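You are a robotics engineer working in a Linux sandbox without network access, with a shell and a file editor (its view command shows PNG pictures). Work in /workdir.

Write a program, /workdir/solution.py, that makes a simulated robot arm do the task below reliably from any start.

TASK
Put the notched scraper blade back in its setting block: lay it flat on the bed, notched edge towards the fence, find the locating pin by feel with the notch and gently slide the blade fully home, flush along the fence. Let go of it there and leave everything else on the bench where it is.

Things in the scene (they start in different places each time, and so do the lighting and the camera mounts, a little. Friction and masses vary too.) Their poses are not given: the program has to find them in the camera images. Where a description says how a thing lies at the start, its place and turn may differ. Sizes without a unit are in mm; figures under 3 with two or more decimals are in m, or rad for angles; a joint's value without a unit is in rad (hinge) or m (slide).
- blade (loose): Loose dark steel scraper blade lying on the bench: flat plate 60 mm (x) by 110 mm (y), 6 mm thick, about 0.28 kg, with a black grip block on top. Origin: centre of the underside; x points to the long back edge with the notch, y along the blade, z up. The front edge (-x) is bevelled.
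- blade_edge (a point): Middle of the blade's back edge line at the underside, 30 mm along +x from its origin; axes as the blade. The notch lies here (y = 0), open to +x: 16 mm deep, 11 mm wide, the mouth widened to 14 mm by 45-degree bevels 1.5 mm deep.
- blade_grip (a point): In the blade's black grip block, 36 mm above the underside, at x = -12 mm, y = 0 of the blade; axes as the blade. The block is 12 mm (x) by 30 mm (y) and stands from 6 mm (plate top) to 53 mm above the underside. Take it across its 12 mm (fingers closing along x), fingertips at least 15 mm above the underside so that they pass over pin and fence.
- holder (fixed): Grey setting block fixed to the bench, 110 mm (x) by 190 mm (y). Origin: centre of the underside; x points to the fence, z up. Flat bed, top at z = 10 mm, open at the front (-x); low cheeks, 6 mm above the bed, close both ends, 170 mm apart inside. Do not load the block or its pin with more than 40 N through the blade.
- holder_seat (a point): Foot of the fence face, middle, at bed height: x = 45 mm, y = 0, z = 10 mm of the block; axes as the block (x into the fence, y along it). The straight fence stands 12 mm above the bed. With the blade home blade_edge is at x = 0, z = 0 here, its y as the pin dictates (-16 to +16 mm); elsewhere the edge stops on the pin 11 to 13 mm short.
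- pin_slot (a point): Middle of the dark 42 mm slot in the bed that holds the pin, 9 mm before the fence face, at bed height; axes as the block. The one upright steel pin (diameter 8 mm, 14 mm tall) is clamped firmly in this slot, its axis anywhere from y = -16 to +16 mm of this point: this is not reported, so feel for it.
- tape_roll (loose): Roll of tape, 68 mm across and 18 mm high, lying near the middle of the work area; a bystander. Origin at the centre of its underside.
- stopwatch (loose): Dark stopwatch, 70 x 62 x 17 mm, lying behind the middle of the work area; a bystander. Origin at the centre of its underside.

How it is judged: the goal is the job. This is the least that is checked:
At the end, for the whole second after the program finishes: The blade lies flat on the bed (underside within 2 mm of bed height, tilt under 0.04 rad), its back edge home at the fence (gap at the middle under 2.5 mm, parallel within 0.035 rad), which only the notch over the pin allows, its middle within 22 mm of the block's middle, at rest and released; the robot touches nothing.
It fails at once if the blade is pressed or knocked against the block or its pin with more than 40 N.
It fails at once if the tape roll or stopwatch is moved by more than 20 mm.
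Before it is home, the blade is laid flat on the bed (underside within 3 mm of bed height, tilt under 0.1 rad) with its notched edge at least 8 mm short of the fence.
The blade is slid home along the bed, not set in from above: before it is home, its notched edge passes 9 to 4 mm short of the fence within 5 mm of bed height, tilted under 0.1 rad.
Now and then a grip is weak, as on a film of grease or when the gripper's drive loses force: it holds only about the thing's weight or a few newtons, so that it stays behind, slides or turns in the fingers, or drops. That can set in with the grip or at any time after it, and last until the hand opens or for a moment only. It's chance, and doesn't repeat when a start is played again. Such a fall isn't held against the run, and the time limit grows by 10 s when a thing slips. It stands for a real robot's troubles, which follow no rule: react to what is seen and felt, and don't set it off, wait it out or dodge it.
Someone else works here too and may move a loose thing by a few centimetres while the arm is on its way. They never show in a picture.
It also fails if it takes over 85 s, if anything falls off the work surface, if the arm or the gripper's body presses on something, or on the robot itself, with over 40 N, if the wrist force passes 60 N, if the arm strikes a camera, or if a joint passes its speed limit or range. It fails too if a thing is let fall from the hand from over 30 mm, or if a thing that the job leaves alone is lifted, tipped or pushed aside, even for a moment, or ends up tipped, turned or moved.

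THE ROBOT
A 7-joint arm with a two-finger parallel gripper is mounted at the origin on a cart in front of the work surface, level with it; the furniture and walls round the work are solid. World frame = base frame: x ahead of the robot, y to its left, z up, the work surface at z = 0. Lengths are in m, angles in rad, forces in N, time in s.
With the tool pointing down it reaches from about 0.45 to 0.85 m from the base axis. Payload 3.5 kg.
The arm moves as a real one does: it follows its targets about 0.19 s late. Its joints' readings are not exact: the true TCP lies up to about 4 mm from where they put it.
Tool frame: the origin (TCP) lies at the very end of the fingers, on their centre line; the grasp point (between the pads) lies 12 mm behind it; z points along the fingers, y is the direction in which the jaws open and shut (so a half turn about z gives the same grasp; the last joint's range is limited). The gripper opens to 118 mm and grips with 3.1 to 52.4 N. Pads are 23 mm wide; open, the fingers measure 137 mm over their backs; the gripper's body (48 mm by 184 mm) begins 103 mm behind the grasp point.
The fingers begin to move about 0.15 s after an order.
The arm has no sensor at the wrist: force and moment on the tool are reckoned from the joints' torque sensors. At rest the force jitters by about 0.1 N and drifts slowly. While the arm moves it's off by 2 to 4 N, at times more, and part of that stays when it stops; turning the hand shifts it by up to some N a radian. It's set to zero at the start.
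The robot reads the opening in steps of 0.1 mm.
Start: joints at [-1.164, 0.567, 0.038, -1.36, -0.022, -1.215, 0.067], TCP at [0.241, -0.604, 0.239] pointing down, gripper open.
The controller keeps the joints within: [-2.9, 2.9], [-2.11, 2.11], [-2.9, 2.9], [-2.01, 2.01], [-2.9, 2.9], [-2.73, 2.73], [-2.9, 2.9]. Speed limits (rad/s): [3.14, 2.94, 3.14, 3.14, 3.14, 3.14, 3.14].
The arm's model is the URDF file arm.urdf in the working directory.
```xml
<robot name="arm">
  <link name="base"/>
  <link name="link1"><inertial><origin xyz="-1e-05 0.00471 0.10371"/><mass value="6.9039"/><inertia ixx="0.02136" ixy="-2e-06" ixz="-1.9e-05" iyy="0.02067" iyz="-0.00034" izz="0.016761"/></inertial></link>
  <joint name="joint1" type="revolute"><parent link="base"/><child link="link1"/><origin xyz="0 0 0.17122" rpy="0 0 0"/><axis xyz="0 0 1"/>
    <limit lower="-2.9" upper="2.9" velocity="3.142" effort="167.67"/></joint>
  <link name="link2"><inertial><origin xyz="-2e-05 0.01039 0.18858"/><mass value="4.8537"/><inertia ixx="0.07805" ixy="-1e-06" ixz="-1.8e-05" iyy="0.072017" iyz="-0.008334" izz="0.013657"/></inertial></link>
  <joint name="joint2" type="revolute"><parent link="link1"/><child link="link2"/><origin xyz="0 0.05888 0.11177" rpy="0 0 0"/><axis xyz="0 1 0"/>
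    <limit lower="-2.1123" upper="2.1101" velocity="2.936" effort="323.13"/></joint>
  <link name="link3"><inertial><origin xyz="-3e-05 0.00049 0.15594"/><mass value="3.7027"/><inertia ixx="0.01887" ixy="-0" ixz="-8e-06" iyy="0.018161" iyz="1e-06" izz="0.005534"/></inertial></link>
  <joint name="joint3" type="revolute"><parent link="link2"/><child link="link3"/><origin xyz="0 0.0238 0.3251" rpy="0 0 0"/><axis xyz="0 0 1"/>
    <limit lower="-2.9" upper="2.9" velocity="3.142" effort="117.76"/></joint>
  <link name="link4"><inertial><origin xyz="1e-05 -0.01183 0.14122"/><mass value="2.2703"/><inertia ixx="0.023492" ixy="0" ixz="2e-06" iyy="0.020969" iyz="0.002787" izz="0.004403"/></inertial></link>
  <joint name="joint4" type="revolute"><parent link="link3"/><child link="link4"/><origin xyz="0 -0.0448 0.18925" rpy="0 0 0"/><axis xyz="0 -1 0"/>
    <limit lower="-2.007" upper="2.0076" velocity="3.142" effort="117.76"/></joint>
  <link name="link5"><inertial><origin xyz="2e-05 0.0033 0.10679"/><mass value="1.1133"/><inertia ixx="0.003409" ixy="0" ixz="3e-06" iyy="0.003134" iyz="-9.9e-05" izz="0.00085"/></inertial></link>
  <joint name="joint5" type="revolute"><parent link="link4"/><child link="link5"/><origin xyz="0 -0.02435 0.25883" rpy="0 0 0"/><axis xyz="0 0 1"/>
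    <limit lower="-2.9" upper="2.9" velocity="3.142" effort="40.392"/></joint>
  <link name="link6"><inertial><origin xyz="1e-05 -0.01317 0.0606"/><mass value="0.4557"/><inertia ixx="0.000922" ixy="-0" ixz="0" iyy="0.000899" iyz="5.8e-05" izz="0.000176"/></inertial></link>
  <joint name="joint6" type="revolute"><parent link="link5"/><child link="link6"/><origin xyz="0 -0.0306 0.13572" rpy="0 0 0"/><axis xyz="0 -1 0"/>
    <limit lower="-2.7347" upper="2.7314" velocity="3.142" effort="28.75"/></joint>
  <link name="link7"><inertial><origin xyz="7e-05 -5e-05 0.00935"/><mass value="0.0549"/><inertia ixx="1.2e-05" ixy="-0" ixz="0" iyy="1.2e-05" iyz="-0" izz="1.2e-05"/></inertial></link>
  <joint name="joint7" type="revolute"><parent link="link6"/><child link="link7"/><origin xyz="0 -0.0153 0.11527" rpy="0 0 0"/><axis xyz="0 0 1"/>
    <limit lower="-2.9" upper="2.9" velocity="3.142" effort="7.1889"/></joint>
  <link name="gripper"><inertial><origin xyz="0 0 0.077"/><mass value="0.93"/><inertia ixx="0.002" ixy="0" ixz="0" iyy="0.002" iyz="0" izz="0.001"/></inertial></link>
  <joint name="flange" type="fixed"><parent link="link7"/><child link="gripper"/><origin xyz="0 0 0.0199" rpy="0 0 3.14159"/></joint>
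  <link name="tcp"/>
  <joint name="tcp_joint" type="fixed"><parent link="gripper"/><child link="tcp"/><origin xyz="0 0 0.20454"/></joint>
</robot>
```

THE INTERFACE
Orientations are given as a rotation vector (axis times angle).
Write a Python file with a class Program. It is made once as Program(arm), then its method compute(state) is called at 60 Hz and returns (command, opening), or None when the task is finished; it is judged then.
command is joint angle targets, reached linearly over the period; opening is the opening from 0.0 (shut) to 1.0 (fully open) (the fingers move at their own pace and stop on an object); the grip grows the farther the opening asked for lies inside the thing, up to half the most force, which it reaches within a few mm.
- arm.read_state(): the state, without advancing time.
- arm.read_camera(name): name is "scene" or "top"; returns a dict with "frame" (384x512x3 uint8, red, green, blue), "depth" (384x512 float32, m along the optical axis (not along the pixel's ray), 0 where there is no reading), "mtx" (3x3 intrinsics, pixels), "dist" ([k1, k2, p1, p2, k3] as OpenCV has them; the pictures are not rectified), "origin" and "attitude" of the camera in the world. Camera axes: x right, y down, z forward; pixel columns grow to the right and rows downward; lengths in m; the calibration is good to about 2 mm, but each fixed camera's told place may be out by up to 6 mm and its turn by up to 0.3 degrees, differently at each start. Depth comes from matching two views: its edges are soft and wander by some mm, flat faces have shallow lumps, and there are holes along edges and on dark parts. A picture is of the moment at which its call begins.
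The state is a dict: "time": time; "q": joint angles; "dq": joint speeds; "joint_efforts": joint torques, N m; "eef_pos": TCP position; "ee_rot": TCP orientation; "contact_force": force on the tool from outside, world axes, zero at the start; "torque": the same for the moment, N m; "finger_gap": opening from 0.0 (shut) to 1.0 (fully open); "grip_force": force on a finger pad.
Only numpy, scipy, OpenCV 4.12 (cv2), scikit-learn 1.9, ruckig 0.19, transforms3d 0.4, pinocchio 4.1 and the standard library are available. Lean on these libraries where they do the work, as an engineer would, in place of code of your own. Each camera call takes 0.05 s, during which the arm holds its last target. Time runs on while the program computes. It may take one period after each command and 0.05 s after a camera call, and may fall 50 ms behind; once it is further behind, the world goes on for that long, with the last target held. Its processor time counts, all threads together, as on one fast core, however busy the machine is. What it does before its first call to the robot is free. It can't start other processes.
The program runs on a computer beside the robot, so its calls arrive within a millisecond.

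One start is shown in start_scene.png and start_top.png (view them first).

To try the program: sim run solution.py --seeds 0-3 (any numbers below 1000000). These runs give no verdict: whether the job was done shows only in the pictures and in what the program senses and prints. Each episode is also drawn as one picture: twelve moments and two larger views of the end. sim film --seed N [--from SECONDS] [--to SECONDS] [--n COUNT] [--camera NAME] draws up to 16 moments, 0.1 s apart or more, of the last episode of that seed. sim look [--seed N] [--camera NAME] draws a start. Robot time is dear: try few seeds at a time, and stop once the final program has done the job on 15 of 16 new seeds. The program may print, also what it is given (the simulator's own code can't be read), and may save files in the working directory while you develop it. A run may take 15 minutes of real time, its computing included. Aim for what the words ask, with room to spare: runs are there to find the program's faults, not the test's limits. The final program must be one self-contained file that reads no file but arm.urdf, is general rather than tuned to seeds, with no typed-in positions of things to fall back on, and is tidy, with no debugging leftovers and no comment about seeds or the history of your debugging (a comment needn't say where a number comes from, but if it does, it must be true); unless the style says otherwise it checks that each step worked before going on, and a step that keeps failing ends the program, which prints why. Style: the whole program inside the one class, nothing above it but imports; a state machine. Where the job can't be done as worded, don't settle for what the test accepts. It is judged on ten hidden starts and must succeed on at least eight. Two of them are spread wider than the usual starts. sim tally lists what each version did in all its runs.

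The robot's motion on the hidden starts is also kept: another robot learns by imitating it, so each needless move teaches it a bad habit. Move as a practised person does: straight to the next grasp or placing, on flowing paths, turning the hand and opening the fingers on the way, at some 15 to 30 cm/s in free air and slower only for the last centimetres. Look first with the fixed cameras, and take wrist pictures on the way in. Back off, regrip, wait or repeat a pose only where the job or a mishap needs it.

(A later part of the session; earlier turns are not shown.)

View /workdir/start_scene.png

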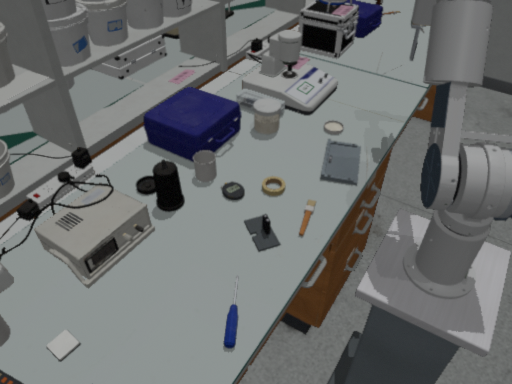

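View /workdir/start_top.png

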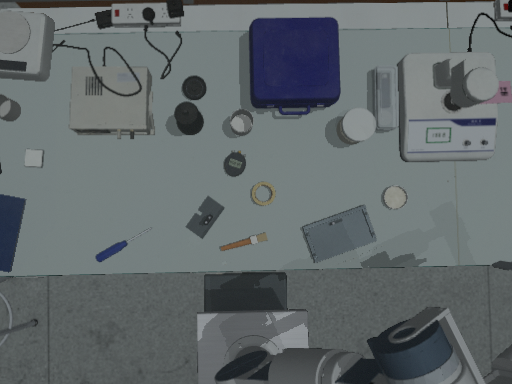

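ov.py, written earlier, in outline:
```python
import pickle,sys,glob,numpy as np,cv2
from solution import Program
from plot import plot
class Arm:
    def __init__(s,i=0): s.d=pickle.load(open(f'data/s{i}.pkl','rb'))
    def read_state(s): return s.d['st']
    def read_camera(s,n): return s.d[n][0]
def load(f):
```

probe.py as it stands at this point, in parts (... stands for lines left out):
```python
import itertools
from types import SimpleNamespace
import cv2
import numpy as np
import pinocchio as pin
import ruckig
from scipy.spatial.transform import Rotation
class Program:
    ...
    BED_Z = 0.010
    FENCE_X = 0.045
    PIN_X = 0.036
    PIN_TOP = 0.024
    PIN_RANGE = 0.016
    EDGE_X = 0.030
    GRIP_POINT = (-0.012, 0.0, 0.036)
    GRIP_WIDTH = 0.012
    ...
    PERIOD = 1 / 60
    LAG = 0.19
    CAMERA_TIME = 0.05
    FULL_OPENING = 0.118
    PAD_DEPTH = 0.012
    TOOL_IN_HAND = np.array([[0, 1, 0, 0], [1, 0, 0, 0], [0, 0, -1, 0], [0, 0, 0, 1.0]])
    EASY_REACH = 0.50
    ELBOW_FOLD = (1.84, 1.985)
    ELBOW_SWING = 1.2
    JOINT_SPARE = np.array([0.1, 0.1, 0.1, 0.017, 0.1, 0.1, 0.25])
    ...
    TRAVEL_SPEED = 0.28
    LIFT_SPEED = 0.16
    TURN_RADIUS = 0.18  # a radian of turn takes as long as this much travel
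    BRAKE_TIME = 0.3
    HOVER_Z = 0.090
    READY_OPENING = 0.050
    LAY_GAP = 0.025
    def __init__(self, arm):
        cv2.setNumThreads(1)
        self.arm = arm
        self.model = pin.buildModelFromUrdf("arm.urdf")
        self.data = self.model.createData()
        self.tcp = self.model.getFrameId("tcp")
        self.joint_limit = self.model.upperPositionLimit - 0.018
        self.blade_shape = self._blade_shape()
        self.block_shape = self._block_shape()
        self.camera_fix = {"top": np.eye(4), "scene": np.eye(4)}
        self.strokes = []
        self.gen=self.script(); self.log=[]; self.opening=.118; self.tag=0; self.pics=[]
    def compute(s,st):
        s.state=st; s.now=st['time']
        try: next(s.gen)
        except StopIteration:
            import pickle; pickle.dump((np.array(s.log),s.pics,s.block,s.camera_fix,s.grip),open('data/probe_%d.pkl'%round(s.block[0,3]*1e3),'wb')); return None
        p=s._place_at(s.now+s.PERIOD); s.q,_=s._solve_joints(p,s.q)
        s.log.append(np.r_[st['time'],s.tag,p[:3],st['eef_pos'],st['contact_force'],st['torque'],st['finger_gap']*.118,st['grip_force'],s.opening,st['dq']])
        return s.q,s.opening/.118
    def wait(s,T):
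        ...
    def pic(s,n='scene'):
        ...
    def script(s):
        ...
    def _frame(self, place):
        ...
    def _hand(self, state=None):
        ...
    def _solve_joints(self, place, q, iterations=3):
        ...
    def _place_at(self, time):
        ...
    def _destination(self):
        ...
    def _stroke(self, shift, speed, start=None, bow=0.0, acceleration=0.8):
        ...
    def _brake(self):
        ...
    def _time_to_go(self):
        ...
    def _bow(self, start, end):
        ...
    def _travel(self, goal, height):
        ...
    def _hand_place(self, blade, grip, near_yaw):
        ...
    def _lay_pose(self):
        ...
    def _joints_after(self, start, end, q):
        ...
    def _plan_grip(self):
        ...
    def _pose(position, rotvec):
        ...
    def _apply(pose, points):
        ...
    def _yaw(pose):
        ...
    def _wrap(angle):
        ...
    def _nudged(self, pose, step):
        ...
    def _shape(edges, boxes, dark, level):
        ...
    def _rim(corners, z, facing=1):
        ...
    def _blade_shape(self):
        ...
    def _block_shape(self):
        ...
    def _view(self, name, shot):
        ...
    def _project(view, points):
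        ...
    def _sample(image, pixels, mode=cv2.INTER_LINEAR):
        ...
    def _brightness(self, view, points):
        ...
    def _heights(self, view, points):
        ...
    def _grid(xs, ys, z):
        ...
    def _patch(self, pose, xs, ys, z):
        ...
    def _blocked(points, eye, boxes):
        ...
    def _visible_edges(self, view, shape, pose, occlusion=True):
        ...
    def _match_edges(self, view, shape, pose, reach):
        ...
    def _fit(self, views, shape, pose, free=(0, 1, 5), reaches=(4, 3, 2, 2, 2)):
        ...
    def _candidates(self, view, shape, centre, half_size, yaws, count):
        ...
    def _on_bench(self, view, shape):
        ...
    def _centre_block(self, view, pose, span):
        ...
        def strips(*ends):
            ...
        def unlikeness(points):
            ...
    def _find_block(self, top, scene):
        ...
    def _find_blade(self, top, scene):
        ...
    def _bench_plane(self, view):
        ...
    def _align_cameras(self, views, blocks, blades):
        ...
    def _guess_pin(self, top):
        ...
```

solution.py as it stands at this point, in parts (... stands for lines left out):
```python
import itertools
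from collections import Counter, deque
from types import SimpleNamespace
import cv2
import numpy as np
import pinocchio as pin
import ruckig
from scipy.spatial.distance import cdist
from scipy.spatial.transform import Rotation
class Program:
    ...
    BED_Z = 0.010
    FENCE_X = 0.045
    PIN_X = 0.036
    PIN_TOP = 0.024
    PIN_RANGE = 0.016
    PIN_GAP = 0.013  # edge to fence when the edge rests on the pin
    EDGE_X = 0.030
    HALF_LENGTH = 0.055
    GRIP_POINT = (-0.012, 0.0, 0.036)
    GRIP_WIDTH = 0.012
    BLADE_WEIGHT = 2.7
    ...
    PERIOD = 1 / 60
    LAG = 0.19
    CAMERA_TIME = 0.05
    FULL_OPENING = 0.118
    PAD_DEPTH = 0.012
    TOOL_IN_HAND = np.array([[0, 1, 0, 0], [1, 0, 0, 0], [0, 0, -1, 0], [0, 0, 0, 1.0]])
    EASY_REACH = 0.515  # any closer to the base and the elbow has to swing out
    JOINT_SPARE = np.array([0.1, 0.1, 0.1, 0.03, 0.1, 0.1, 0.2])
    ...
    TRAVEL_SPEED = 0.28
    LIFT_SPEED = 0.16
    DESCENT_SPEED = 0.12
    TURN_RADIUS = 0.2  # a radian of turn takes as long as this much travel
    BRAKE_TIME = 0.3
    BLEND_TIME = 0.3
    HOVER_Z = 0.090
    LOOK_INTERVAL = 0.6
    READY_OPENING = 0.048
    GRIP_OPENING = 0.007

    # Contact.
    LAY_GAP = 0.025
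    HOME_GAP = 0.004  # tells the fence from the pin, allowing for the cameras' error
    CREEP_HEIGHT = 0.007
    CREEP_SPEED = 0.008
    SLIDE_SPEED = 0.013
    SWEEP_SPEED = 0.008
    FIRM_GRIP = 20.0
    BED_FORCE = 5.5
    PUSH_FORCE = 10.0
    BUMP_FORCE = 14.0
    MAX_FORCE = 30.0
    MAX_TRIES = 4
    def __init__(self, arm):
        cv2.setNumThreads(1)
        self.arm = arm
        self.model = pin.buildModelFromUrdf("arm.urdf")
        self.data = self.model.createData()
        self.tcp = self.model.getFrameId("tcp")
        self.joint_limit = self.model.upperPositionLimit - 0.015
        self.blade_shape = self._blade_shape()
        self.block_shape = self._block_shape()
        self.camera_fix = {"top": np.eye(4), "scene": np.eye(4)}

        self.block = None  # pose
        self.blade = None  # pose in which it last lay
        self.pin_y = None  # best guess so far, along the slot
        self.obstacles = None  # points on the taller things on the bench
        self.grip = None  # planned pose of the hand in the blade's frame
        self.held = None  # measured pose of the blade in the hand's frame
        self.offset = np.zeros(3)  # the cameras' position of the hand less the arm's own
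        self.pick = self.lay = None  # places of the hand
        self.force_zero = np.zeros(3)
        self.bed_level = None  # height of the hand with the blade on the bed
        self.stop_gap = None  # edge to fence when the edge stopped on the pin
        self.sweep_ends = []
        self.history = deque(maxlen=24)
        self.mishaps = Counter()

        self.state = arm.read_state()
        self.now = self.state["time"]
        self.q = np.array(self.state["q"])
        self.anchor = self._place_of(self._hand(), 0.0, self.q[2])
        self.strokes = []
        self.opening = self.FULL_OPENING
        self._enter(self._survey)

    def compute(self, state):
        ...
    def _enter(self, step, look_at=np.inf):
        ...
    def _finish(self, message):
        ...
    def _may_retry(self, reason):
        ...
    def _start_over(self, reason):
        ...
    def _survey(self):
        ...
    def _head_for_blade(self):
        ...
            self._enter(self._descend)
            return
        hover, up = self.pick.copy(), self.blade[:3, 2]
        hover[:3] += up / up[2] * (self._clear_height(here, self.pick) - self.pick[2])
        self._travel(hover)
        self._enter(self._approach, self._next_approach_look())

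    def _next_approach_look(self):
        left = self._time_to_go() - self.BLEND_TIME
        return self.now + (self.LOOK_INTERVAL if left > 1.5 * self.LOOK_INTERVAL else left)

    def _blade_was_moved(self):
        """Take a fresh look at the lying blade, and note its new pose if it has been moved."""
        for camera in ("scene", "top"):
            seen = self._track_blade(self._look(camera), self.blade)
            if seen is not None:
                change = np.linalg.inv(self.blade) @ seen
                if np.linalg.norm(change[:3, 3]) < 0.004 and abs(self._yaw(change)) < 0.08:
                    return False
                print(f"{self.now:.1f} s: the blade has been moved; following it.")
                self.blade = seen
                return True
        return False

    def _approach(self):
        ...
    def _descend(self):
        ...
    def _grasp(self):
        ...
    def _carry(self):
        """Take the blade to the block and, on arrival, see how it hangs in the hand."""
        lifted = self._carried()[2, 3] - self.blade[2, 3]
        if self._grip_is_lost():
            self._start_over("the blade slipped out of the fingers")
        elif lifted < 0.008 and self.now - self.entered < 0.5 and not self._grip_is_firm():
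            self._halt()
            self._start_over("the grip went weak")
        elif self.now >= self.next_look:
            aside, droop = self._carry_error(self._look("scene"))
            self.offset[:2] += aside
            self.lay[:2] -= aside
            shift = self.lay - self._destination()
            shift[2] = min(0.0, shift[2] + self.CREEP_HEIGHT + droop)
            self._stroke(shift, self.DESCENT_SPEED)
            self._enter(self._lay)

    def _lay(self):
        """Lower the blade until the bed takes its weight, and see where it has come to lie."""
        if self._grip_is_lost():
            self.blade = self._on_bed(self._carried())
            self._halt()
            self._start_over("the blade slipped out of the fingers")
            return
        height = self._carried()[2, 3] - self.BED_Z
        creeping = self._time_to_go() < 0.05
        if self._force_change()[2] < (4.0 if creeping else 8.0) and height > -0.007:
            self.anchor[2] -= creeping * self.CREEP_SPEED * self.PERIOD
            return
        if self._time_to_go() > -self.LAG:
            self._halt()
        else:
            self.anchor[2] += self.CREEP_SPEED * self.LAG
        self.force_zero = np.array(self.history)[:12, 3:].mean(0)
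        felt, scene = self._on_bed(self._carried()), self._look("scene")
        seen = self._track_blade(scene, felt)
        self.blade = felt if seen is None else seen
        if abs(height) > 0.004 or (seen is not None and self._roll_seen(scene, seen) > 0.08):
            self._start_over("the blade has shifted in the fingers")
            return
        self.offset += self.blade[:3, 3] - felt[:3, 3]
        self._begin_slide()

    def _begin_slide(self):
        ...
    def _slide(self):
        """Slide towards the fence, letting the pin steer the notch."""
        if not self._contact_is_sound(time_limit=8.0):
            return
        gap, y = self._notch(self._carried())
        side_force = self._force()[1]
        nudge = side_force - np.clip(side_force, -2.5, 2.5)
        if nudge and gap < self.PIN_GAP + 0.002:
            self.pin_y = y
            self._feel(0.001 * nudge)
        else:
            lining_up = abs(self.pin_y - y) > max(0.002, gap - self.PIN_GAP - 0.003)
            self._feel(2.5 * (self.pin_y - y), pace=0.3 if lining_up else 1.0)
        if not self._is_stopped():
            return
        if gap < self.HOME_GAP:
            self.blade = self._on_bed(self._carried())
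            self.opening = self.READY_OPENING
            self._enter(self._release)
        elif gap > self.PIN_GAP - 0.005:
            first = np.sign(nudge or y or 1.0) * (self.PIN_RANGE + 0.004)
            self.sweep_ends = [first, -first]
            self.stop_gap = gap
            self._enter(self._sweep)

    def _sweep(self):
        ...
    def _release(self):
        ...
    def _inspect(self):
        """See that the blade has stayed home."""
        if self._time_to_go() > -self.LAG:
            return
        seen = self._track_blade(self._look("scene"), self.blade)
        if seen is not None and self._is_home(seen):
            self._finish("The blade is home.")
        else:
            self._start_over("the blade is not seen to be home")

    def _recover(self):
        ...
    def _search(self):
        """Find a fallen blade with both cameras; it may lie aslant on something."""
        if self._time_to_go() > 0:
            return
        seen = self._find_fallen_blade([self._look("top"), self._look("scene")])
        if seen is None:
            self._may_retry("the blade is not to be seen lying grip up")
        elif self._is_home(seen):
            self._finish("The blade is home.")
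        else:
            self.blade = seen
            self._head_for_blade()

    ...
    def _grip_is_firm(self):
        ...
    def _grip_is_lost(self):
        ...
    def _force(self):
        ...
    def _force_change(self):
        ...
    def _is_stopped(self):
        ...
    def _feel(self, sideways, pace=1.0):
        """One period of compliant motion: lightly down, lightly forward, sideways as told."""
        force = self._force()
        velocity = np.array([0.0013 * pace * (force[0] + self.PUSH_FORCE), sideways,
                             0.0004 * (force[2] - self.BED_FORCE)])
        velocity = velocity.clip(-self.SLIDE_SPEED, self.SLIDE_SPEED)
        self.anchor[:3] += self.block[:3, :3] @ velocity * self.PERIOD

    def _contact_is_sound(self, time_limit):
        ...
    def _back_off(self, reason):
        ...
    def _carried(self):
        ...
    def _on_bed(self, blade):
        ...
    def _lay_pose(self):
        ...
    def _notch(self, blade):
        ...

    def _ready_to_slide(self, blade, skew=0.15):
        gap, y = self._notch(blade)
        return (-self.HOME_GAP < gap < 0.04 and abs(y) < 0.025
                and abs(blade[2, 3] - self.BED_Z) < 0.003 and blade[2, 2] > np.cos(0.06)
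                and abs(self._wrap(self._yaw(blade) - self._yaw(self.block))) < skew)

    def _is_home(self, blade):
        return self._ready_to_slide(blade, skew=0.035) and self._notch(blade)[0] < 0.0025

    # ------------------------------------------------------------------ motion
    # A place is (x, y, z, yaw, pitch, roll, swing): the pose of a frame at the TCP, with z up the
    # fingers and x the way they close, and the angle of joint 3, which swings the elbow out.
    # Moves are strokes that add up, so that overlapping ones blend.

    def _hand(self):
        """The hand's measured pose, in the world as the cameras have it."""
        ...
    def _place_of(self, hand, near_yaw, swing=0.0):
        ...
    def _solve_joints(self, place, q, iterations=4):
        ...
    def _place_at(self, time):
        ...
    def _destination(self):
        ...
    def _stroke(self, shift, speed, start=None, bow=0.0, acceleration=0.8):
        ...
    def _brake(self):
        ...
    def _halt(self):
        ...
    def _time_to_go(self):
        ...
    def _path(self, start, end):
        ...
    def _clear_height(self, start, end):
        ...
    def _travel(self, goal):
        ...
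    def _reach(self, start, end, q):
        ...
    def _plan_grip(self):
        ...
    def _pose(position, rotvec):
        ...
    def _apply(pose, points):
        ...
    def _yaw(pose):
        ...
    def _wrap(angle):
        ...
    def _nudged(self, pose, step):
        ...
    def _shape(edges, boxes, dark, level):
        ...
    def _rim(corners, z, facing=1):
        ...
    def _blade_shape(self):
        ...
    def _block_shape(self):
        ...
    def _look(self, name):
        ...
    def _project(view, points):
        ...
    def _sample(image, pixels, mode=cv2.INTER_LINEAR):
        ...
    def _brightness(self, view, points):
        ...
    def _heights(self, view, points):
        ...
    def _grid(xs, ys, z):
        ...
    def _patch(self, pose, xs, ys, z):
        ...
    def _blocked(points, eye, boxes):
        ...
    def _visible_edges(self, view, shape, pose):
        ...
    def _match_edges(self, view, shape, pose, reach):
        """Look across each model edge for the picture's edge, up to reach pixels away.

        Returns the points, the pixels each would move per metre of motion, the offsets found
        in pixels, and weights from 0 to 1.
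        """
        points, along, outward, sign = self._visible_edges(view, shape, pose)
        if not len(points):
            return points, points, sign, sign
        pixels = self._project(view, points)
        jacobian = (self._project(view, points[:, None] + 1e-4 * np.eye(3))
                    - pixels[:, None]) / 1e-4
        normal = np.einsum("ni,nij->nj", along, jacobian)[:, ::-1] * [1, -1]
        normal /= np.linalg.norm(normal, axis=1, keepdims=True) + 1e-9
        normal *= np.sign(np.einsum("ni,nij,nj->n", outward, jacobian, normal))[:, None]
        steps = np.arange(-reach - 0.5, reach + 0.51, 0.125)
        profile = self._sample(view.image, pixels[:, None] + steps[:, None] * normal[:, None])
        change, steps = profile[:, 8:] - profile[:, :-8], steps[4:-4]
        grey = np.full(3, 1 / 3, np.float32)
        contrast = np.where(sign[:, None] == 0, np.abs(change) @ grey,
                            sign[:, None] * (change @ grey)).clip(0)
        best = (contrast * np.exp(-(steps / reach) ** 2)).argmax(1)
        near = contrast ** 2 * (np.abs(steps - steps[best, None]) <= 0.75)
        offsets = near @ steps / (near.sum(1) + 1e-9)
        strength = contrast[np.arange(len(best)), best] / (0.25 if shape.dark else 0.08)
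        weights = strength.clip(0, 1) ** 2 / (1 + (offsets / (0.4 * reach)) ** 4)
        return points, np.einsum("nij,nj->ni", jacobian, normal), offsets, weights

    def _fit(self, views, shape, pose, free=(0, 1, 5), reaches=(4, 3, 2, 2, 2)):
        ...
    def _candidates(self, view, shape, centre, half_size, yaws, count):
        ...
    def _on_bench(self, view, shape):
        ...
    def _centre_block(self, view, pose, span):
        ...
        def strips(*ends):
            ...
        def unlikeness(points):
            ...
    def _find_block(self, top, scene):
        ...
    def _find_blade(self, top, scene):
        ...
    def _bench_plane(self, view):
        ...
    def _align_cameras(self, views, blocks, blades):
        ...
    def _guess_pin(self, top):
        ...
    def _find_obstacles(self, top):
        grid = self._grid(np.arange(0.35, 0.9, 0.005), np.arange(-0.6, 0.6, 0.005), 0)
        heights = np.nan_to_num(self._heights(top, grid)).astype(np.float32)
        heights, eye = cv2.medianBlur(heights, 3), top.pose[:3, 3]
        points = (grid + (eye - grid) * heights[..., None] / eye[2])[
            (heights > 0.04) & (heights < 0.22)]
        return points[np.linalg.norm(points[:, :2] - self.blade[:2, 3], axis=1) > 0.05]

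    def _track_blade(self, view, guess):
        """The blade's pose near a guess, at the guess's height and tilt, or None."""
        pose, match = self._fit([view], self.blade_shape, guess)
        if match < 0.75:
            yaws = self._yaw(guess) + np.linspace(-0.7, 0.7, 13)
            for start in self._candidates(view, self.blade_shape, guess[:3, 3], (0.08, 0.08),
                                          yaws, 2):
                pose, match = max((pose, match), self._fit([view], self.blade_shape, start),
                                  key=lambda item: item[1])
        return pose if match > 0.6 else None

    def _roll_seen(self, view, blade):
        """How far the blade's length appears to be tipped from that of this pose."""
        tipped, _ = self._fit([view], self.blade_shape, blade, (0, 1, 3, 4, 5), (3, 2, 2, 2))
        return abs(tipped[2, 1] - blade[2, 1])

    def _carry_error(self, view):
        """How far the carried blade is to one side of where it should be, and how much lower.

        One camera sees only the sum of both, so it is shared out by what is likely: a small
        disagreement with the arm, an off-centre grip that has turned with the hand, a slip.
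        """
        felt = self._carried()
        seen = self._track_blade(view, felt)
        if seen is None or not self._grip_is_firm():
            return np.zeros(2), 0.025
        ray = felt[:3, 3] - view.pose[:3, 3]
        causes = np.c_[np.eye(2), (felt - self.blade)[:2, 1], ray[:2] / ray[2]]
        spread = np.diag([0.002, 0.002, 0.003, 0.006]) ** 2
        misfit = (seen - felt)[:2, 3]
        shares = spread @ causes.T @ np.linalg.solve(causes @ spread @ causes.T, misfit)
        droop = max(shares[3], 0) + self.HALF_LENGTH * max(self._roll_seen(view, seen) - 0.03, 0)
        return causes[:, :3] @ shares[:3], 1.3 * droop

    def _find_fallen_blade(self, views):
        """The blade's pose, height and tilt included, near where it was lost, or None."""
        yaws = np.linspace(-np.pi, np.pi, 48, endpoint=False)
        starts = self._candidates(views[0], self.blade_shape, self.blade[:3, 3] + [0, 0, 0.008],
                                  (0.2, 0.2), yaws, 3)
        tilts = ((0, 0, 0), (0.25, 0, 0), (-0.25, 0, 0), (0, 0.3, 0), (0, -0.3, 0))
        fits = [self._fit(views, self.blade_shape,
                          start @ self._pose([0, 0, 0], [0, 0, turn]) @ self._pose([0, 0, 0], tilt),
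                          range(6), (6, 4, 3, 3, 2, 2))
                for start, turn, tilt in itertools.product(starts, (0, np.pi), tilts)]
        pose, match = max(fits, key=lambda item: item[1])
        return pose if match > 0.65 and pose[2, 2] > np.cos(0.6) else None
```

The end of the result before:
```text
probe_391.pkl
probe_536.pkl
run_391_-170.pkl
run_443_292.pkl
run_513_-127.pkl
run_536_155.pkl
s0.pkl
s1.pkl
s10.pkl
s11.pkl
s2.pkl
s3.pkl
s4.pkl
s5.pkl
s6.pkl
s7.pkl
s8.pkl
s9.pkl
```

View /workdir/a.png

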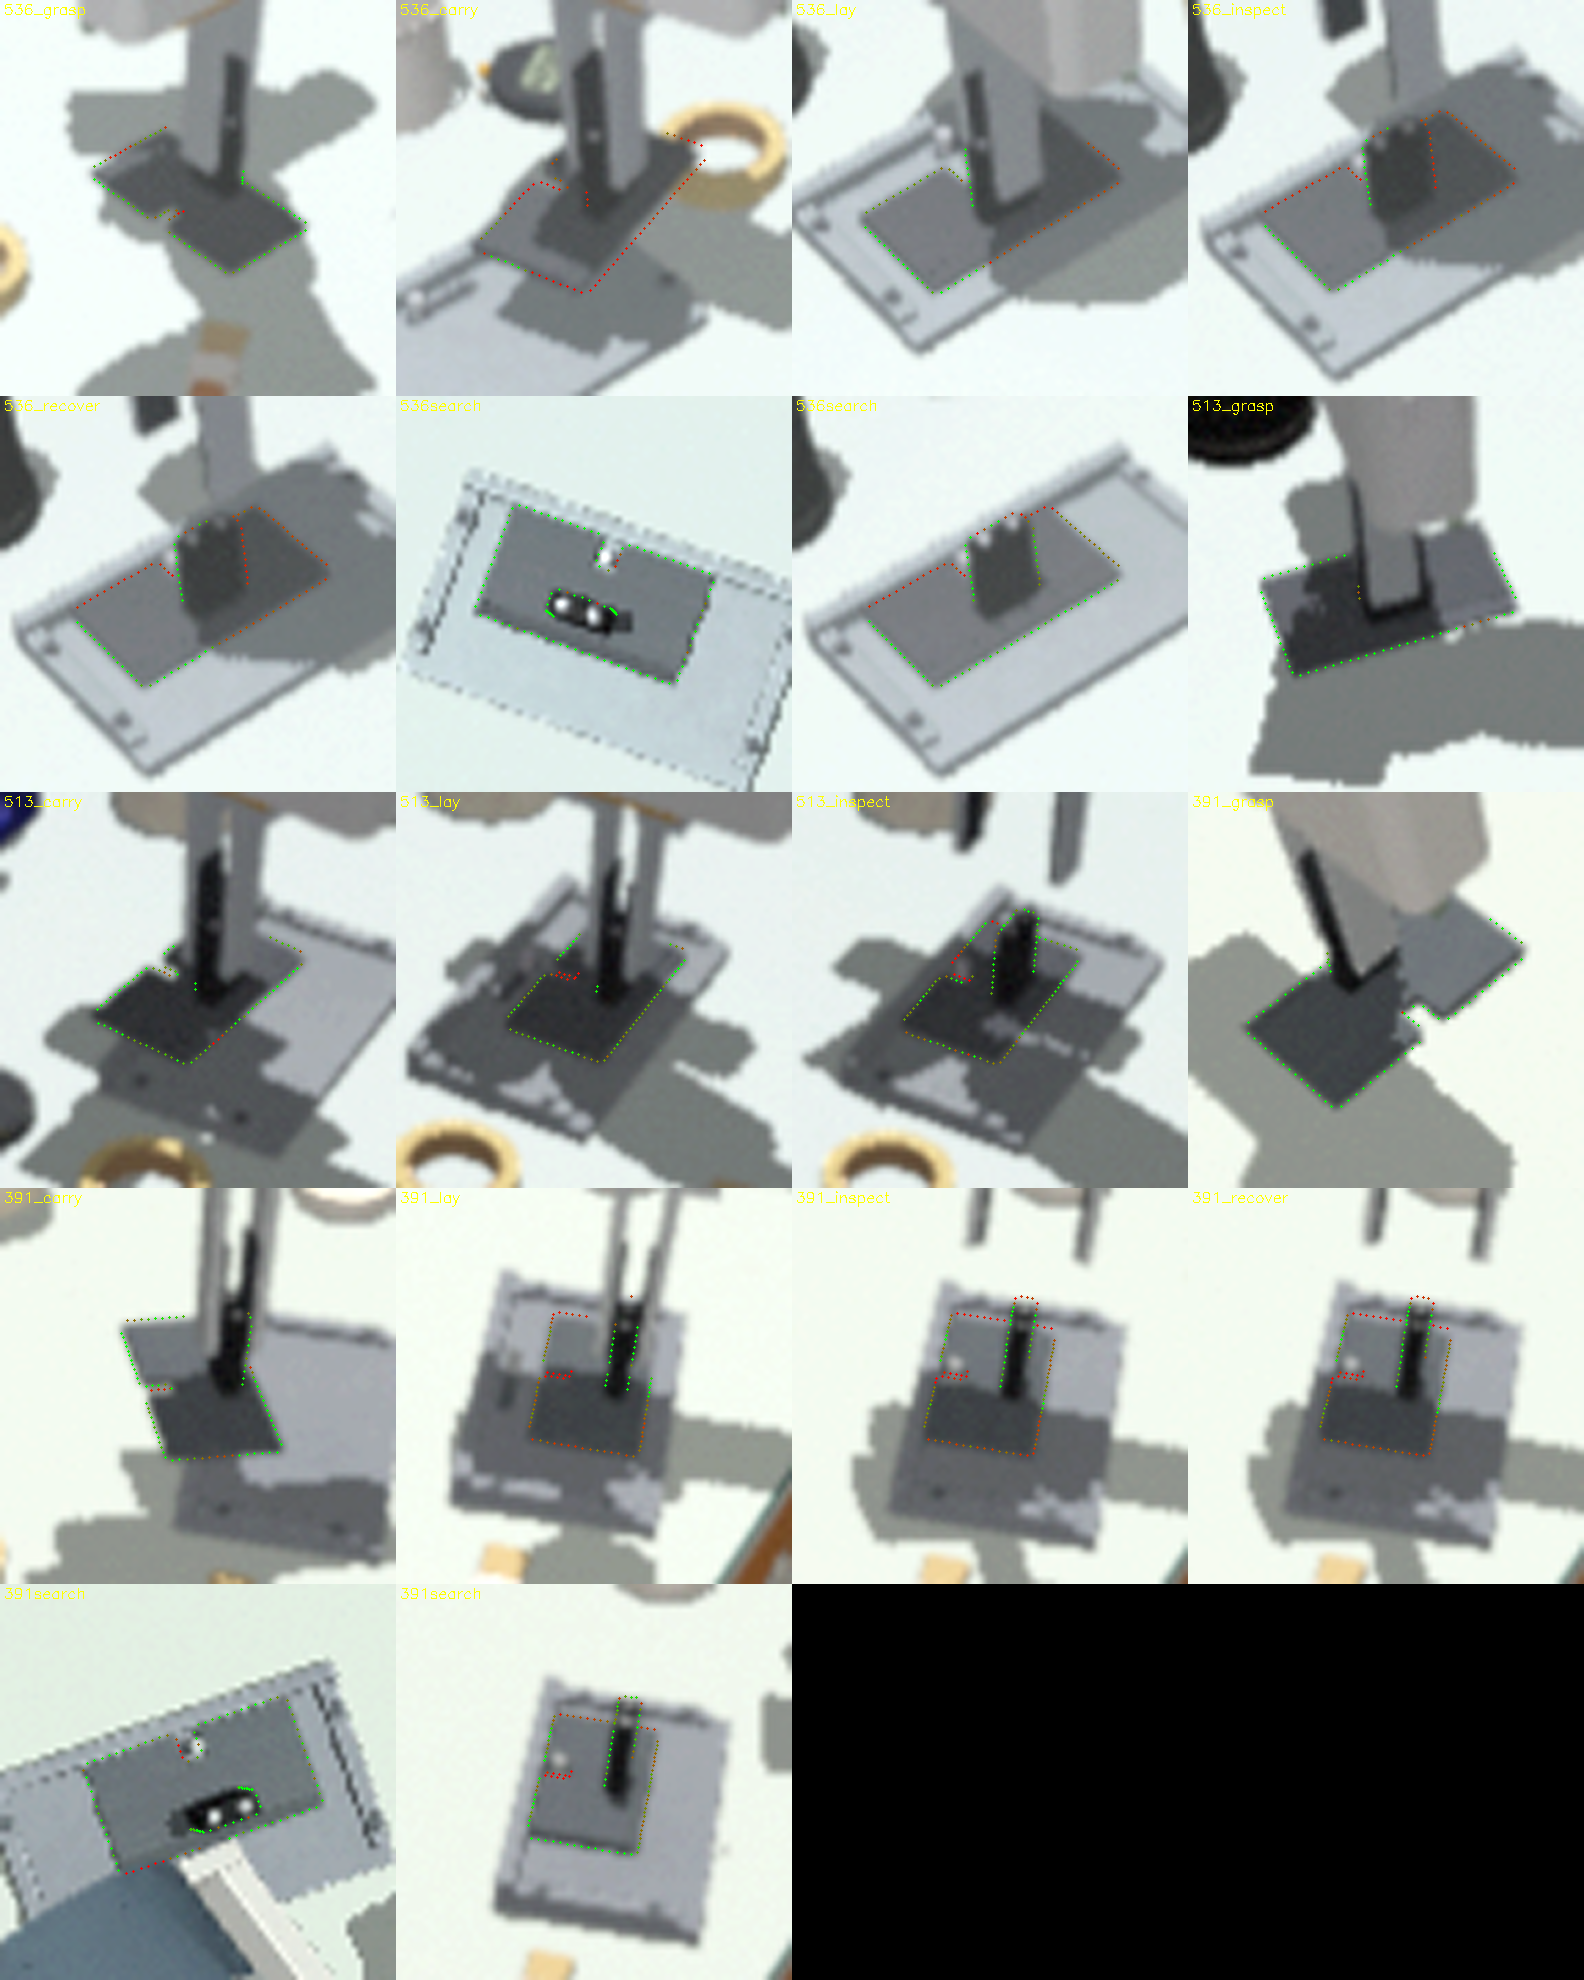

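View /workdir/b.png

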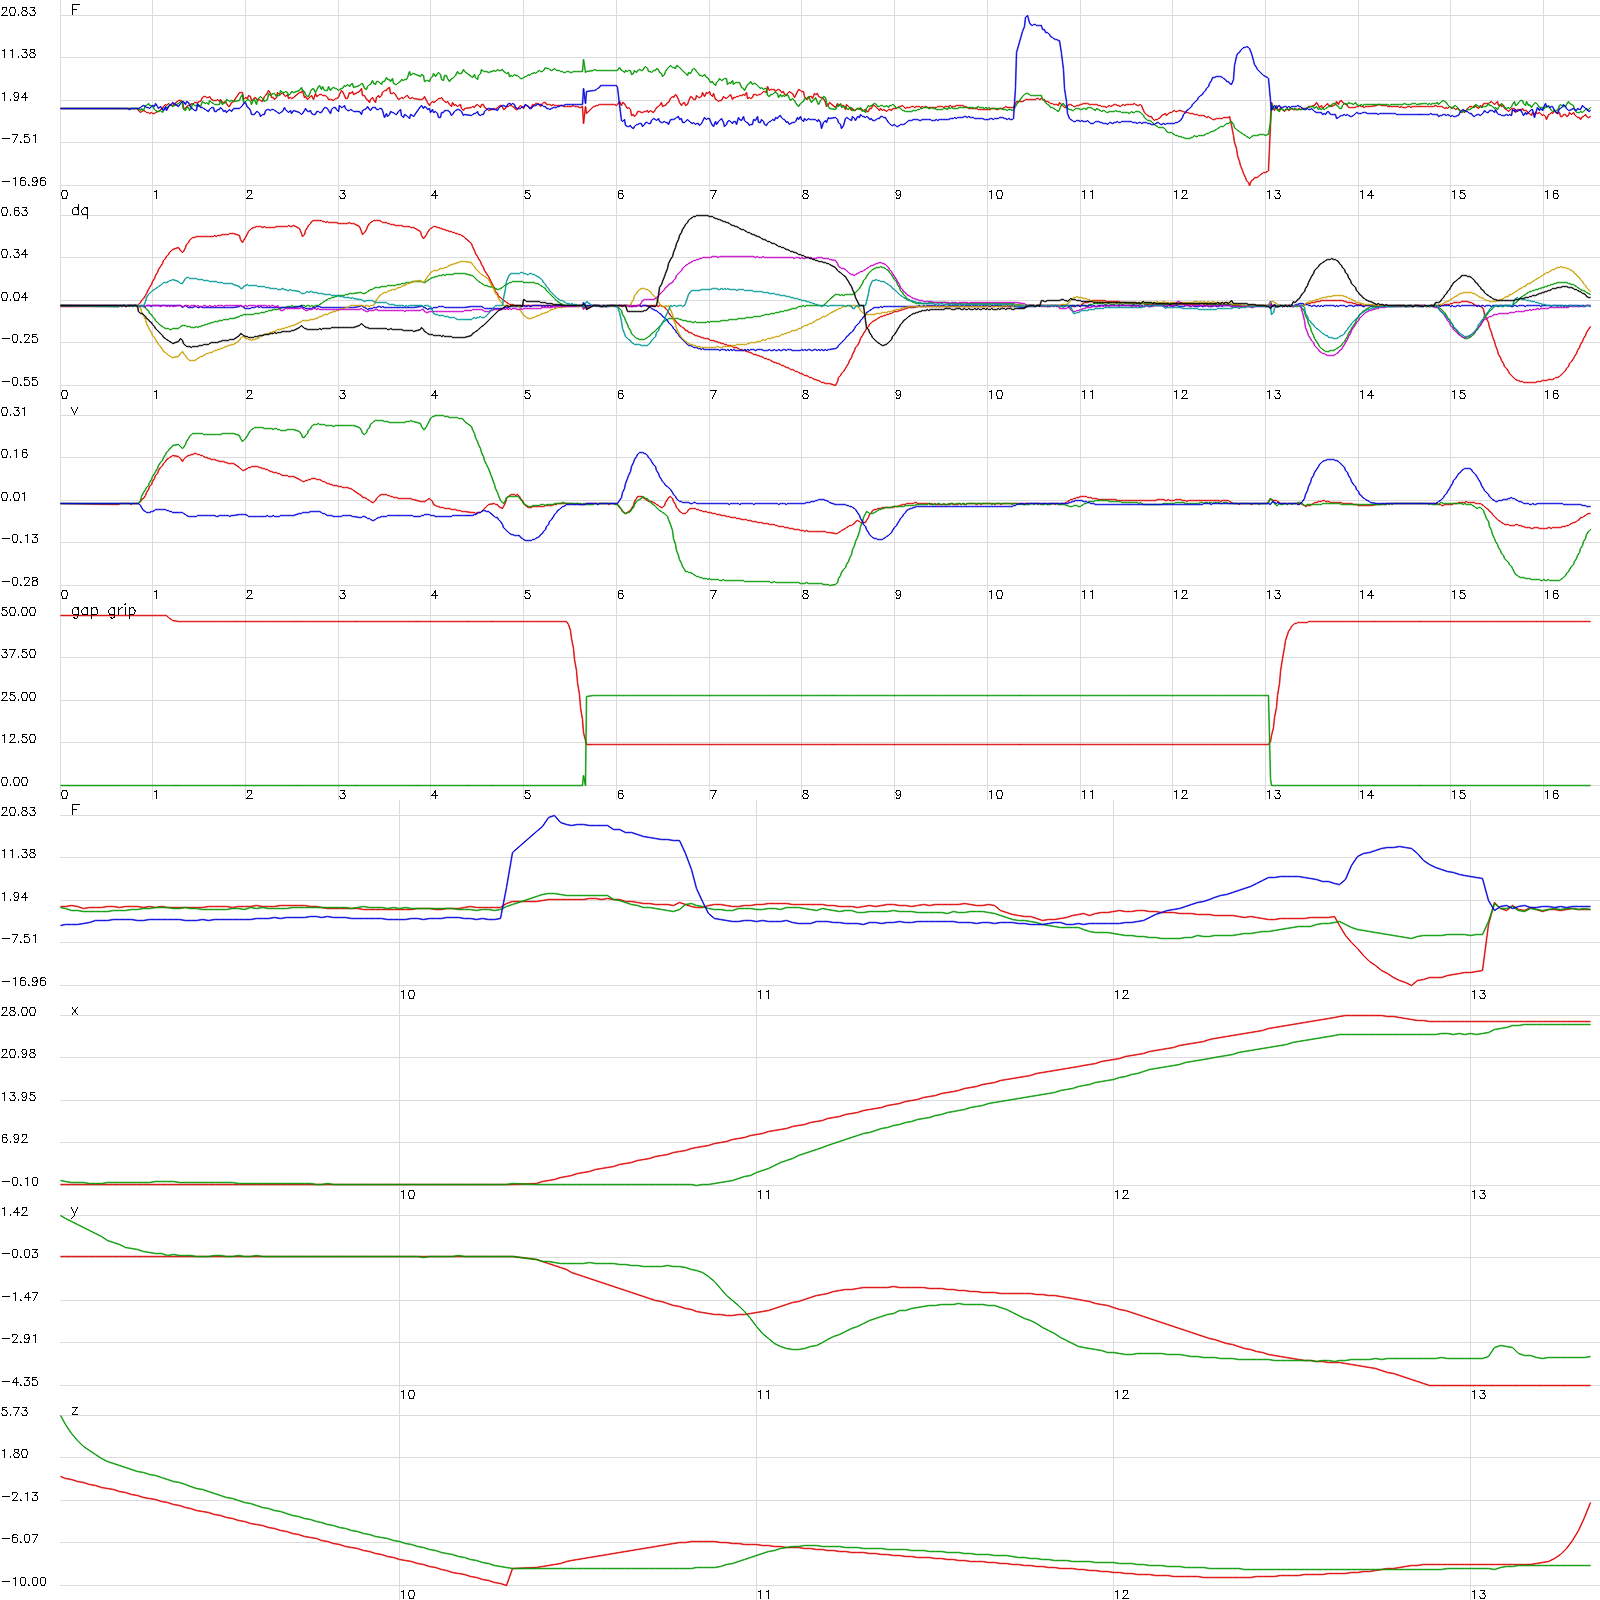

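```bash
cd /workdir; cat > ed.py <<'E'
def edit(*pairs,f='solution.py'):
    s=open(f).read()
    for a,b in pairs:
        if isinstance(a,tuple):
            i=s.index(a[0]);j=s.index(a[1],i);s=s[:i]+b+s[j:]
        else:
            assert s.count(a)==1,(s.count(a),a);s=s.replace(a,b)
    open(f,'w').write(s)
E
python - <<'E'
from ed import edit
edit(("(0.25 if shape.dark else 0.08)","(0.12 if shape.dark else 0.08)"),
(("    def _track_blade","    def _roll_seen"),'''    def _track_blade(self, view, guess, in_hand=False):
        """The blade's pose near a guess, at the guess's height, or None.

        In the hand it can't have gone far, and the fingers fix its heading.
        """
        free, span, turns = (((0, 1), 0.03, np.zeros(1)) if in_hand
                             else ((0, 1, 5), 0.08, np.linspace(-0.7, 0.7, 13)))
        pose, match = self._fit([view], self.blade_shape, guess, free)
        if match < 0.85:
            for start in self._candidates(view, self.blade_shape, guess[:3, 3], (span, span),
                                          self._yaw(guess) + turns, 2):
                other, other_match = self._fit([view], self.blade_shape, start, free, (3, 2, 2, 2))
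                if other_match > match + 0.03:
                    pose, match = other, other_match
        return pose if match > 0.55 else None

'''),
("seen = self._track_blade(view, felt)","seen = self._track_blade(view, felt, in_hand=True)"),
("seen = self._track_blade(scene, felt)","seen = self._track_blade(scene, felt, in_hand=True)"),
('''        if seen is None or not self._grip_is_firm():
            return np.zeros(2), 0.025''','''        if seen is None:
            return np.zeros(2), self.MAX_DROOP'''),
(('''            shift = self.lay - self._destination()''','''    def _lay(self)'''),'''            self._lower(droop)

    def _lower(self, droop):
        """Go down to just above where a blade hanging lower by droop would touch the bed."""
        self.droop = droop
        shift = self.lay - self._destination()
        shift[2] = min(0.0, shift[2] + self.CREEP_HEIGHT + droop)
        self._stroke(shift, self.DESCENT_SPEED)
        self._enter(self._lay)

'''),
('''        height = self._carried()[2, 3] - self.BED_Z
''','''        if not self._grip_is_firm() and self.droop < self.MAX_DROOP:
            self._halt()
            self._lower(self.MAX_DROOP)
        height = self._carried()[2, 3] - self.BED_Z
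'''),
("        self.force_zero = np.zeros(3)\n","        self.droop = 0.0  # how far the blade may have slid down in the fingers\n        self.force_zero = np.zeros(3)\n"),
("    CREEP_HEIGHT = 0.007\n    CREEP_SPEED = 0.008\n","    MAX_DROOP = 0.025\n    CREEP_HEIGHT = 0.005\n    CREEP_SPEED = 0.006\n"),
('''        velocity = np.array([0.0013 * pace * (force[0] + self.PUSH_FORCE), sideways,
                             0.0004 * (force[2] - self.BED_FORCE)])
''','''        # Joint friction holds a load for a while; rising fast under it would lift the blade.
        rise = 0.0003 * (min(force[2] - self.BED_FORCE, 6.0) + max(force[2] - 18.0, 0.0))
        velocity = np.array([0.0013 * pace * (force[0] + self.PUSH_FORCE), sideways, rise])
'''),
('''        if nudge and gap < self.PIN_GAP + 0.002:
            self.pin_y = y
            self._feel(0.001 * nudge)''','''        pace = 0.7 if gap < self.HOME_GAP else 1.0
        if nudge and gap < self.PIN_GAP + 0.002:
            self.pin_y = y
            self._feel(0.001 * nudge, pace)'''),
("pace=0.3 if lining_up else 1.0","0.3 if lining_up else pace"),
(("    def _next_approach_look","    def _blade_was_moved"),'''    def _next_approach_look(self):
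        """Pictures are due as the descent begins and twice before that."""
        descent = self.now + self._time_to_go() - self.BLEND_TIME
        times = [descent - n * self.LOOK_INTERVAL for n in (2, 1)]
        return next((time for time in times if time > self.now + 0.1), descent)

'''),
("LOOK_INTERVAL = 0.6","LOOK_INTERVAL = 0.45"),
('''        if seen is not None and self._is_home(seen):
''','''        if seen is not None and self._is_home(seen, doubt=2.0):
'''),
(("    def _is_home","    # ------------------------------------------------------------------ motion"),'''    def _is_home(self, blade, doubt=1.0):
        """Doubt widens the bounds for a pose seen by one camera only, in the hand's shadow."""
        return self._ready_to_slide(blade, 0.03 * doubt) and self._notch(blade)[0] < 0.002 * doubt

'''),
('''        return pose if match > 0.65 and pose[2, 2] > np.cos(0.6) else None
''','''        for level in (0.0, self.BED_Z):
            if abs(pose[2, 3] - level) < 0.003 and pose[2, 2] > np.cos(0.04):
                pose = self._pose([*pose[:2, 3], level], [0, 0, self._yaw(pose)])
        return pose if match > 0.65 and pose[2, 2] > np.cos(0.6) else None
'''))
edit(("def _track_blade(s,v,g):\n        r=super()._track_blade(v,g)","def _track_blade(s,v,g,**k):\n        r=super()._track_blade(v,g,**k)"),
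("    def compute(s,st):",'''    def _finish(s,m):
        print('%.2f'%s.now,m);h=s._destination();b=np.arctan2(h[1],h[0])-.55
        s._travel(np.r_[.54*np.cos(b),.54*np.sin(b),.11,h[3]-.5,0,0,h[6]]);s._enter(s._audit)
    def _audit(s):
        if s._time_to_go()>0: return
        vs=[s._look('top'),s._look('scene')];s.blade=s._pose([*s.block[:2,3],0],[0,0,0]);r=Base._find_fallen_blade(s,vs)
        if r is None: print('AUDIT none')
        else:
            r=s._fit(vs[:1],s.blade_shape,r,reaches=(2,2,2))[0]
            print('AUDIT gap,y',(np.array(s._notch(r))*1e3).round(1),'skew %.3f z %.1f tilt %.3f'%(s._wrap(s._yaw(r)-s._yaw(s.block)),r[2,3]*1e3,np.arccos(min(1,r[2,2]))));s.pics.append(('_audit',vs[0],r))
        s._enter(None)
    def compute(s,st):'''),f='dev.txt')
E
cat > t2.py <<'E'
from ov import *
import time
V=Program(Arm());rng=np.random.default_rng(0)
for f in sorted(glob.glob('data/run_*')):
    L,P,B,ev=load(f);o=[]
    for n,v,p in P[-8:]:
        if n in('search','_audit'):continue
        ih=n in('_carry','_lay');r=V._track_blade(v,p,ih)
        if r is None:o.append(n+' NONE');continue
        bad=none=0;t=time.process_time()
        for k in range(12):
            a=.04 if n in('_approach','_descend') else .007
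            q=V._track_blade(v,V._nudged(r,np.r_[rng.uniform(-a,a,2),0,0,0,0 if ih else rng.uniform(-8*a,8*a)]),ih)
            if q is None:none+=1
            elif np.linalg.norm((q-r)[:3,3])>.002:bad+=1
        o.append('%s %.2f b%d n%d %dms'%(n[1:4],V._fit([v],V.blade_shape,r,reaches=(2,))[1],bad,none,(time.process_time()-t)/12*1e3))
    print(f[9:-4],' | '.join(o))
E
OMP_NUM_THREADS=1 python t2.py
cat > inj1.txt <<'E'
    def _guess_pin(s,top):
        y=super()._guess_pin(top);g=y-np.sign(y)*{536:.020,391:.006,443:.011,513:.009}.get(round(s.block[0,3]*1e3),.012);print('seen pin',y,'using',g);return g
E
cat solution.py dev.txt inj1.txt > dev_wrongpin.py; sim run dev_wrongpin.py --seeds 0-3
```

```text
391_-170 des 0.88 b0 n0 24ms | gra 0.97 b0 n0 3ms | car 0.86 b0 n0 6ms | lay 0.87 b0 n0 3ms | ins 0.87 b0 n0 5ms | rec 0.87 b0 n1 10ms
443_292 app 0.87 b0 n0 21ms | app 0.84 b0 n0 22ms | app 0.84 b0 n0 23ms | des 0.85 b0 n0 23ms | gra 0.94 b0 n0 3ms | car 0.78 b0 n0 9ms | lay 0.97 b0 n0 2ms | ins 0.81 b0 n0 23ms
513_-127 app 0.94 b0 n0 17ms | app 0.96 b0 n0 23ms | app 0.95 b0 n0 23ms | des 0.95 b0 n0 21ms | gra 0.98 b0 n0 3ms | car 0.90 b0 n0 3ms | lay 0.91 b0 n0 3ms | ins 0.85 b0 n0 17ms
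536_155 des 0.92 b0 n0 21ms | gra 0.92 b0 n0 3ms | car 0.78 b0 n0 9ms | lay 0.98 b0 n0 3ms | ins 0.87 b0 n0 3ms | rec 0.87 b0 n0 3ms
seed 0: ran (22.77 s, 0.93 s of it while the program computed)
  peaks (forces smoothed over 0.04 s; joint_speed as a share of its limit): {'wrist_N': 20.39, 'joint_speed': 0.77}
  printed:
    seen pin 0.013500000000000002 using -0.006499999999999999
    0.62 _approach blade [ 0.425 -0.137  0.   ] 1.21 block [0.536 0.155] -0.34 pin -6.5 pick [-1.93  0.    0.   -0.7 ] lay [-3.48  0.    0.    0.  ]
    4.02 _carry off [-1.4 -3.8 -0. ]
       aside [3.1 2. ] droop 0.0
    5.83 _lay off [ 1.7 -1.8 -0. ]
    7.62 _slide gap,y [24.2 -5.8] h -0.2 off [ 2.5 -1.5 -0. ] F [0.3 0.7 4.4]
    9.27 _sweep gap,y [12.6 -8.4] h -0.3 off [ 2.5 -1.5 -0. ] F [-11.2  -1.1   6.6]
    16.47 _slide gap,y [ 9.7 11.2] h 0.3 off [ 2.5 -1.5 -0. ] F [-0.7 -0.3 -0.1]
    18.07 _release gap,y [ 0.2 12. ] h -0.5 off [ 2.5 -1.5 -0. ] F [-7.7  4.5 10.8]
       final gap,y [-0.3 12.2] skew -0.001
    19.37 The blade is home.
    AUDIT gap,y [ 0.  11.5] skew -0.001 z 10.0 tilt 0.000
       match app:0.90/0.03 app:0.89/0.03 app:0.90/0.03 des:0.91/0.02 gra:0.92/0.02 car:0.76/0.00 lay:0.98/0.01 ins:0.87/0.00 aud:0.95/0.02
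seed 1: ran (19.27 s, 1.02 s of it while the program computed)
  peaks (forces smoothed over 0.04 s; joint_speed as a share of its limit): {'wrist_N': 23.59, 'joint_speed': 0.19}
  printed:
    seen pin -0.016 using -0.01
    0.68 _approach blade [0.498 0.345 0.   ] 2.97 block [ 0.391 -0.17 ] 0.31 pin -10.0 pick [-0.17  0.   -0.12  0.  ] lay [-2.83  0.   -0.12 -0.7 ]
    5.79 _carry off [ 2.2 -0.4  0. ]
       aside [0.1 2.4] droop 2.8
    8.39 _lay off [2.3 2.  0. ]
    10.43 _slide gap,y [24.6 -7.8] h 1.0 off [2.  4.1 0. ] F [1.1 0.5 8. ]
    11.96 _sweep gap,y [12.6 -8.8] h 1.1 off [2.  4.1 0. ] F [-11.1  -1.9   2.5]
    13.16 _slide gap,y [  9.7 -16.3] h 1.2 off [2.  4.1 0. ] F [-0.  -0.4 -0.3]
    14.61 _release gap,y [ -0.  -15.6] h 0.8 off [2.  4.1 0. ] F [-16.7  -4.5  17.9]
       final gap,y [ -0.1 -13.3] skew 0.014
    15.91 The blade is home.
    AUDIT none
       match app:0.90/0.02 app:0.89/0.02 app:0.92/0.03 des:0.88/0.03 gra:0.97/0.03 car:0.84/0.03 lay:0.86/0.02 ins:0.88/0.03
seed 2: ran (23.22 s, 0.95 s of it while the program computed)
  peaks (forces smoothed over 0.04 s; joint_speed as a share of its limit): {'wrist_N': 18.1, 'joint_speed': 0.53}; upsets: ['blade was moved 19 mm at 2.6 s']
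  printed:
    seen pin 0.005500000000000001 using -0.005499999999999998
    0.63 _approach blade [ 0.506 -0.091  0.   ] 1.37 block [0.443 0.292] -0.29 pin -5.5 pick [-1.77  0.    0.    0.  ] lay [-3.43  0.    0.    0.  ]
    3.0 s: the blade has been moved; following it.
    2.97 _approach blade [ 0.522 -0.1    0.   ] 1.36 block [0.443 0.292] -0.29 pin -5.5 pick [-1.78  0.    0.    0.  ] lay [-3.43  0.    0.    0.  ]
    4.52 _carry off [0.2 0.8 0. ]
       aside [2.  1.6] droop 0.5
    6.65 _lay off [2.2 2.4 0. ]
    8.42 _slide gap,y [24.6 -3.5] h 0.5 off [3.1 4.1 0. ] F [-0.4  0.7  5.1]
    10.18 _sweep gap,y [12.6 -7.4] h 0.3 off [3.1 4.1 0. ] F [-16.2   0.7   8.4]
    16.33 _slide gap,y [10.  2.] h 0.8 off [3.1 4.1 0. ] F [0.7 0.2 0.5]
    18.57 _release gap,y [0.1 2.2] h 1.3 off [3.1 4.1 0. ] F [-11.8   8.6   2.6]
       final gap,y [-0.4  3.1] skew -0.005
    19.87 The blade is home.
    AUDIT gap,y [-1.3  3.3] skew -0.001 z 10.0 tilt 0.000
       match app:0.87/0.03 app:0.87/0.03 app:0.85/0.03 app:0.85/0.03 des:0.86/0.03 gra:0.89/0.03 car:0.78/0.04 lay:0.97/0.03 ins:0.83/0.01 aud:0.89/0.01
seed 3: ran (18.48 s, 1.0 s of it while the program computed)
  peaks (forces smoothed over 0.04 s; joint_speed as a share of its limit): {'wrist_N': 14.28, 'joint_speed': 0.34}; upsets: ['blade was moved 25 mm at 3.3 s']
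  printed:
    seen pin -0.013000000000000001 using -0.004000000000000002
    0.65 _approach blade [0.571 0.205 0.   ] -0.62 block [ 0.513 -0.127] 0.06 pin -4.0 pick [-3.76  0.    0.    0.  ] lay [-3.09  0.    0.    0.  ]
    3.6 s: the blade has been moved; following it.
    3.62 _approach blade [0.558 0.227 0.   ] -0.61 block [ 0.513 -0.127] 0.06 pin -4.0 pick [-3.75  0.    0.    0.  ] lay [-3.09  0.    0.    0.  ]
    5.38 _carry off [ 3.  -2.1  0. ]
       aside [-1.2 -0.5] droop 0.0
    7.35 _lay off [ 1.8 -2.6  0. ]
    9.00 _slide gap,y [23.1 -6.9] h 0.6 off [ 3.9 -5.3  0. ] F [-0.2 -0.3  4.7]
    10.50 _sweep gap,y [13.2 -1.1] h 0.7 off [ 3.9 -5.3  0. ] F [-8.7 -0.3  4. ]
    12.20 _slide gap,y [ 10.3 -11.2] h 0.9 off [ 3.9 -5.3  0. ] F [-3.4 -2.  -0.5]
    13.80 _release gap,y [  0.5 -12.4] h 0.3 off [ 3.9 -5.3  0. ] F [-7.7 -3.1 10.1]
       final gap,y [  0.1 -10.4] skew 0.029
    15.10 The blade is home.
    AUDIT gap,y [  0.1 -11.1] skew 0.001 z 10.0 tilt 0.000
       match app:0.93/0.00 app:0.95/0.01 app:0.96/0.00 des:0.95/0.02 gra:0.96/0.01 car:0.91/0.02 lay:0.94/0.03 ins:0.84/0.03 aud:0.93/0.03
seed 0 drawn, picture: /workdir/pics/film_22_0.png
seed 1 drawn, picture: /workdir/pics/film_22_1.png
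seed 2 drawn, picture: /workdir/pics/film_22_2.png
seed 3 drawn, picture: /workdir/pics/film_22_3.png
4 run
```

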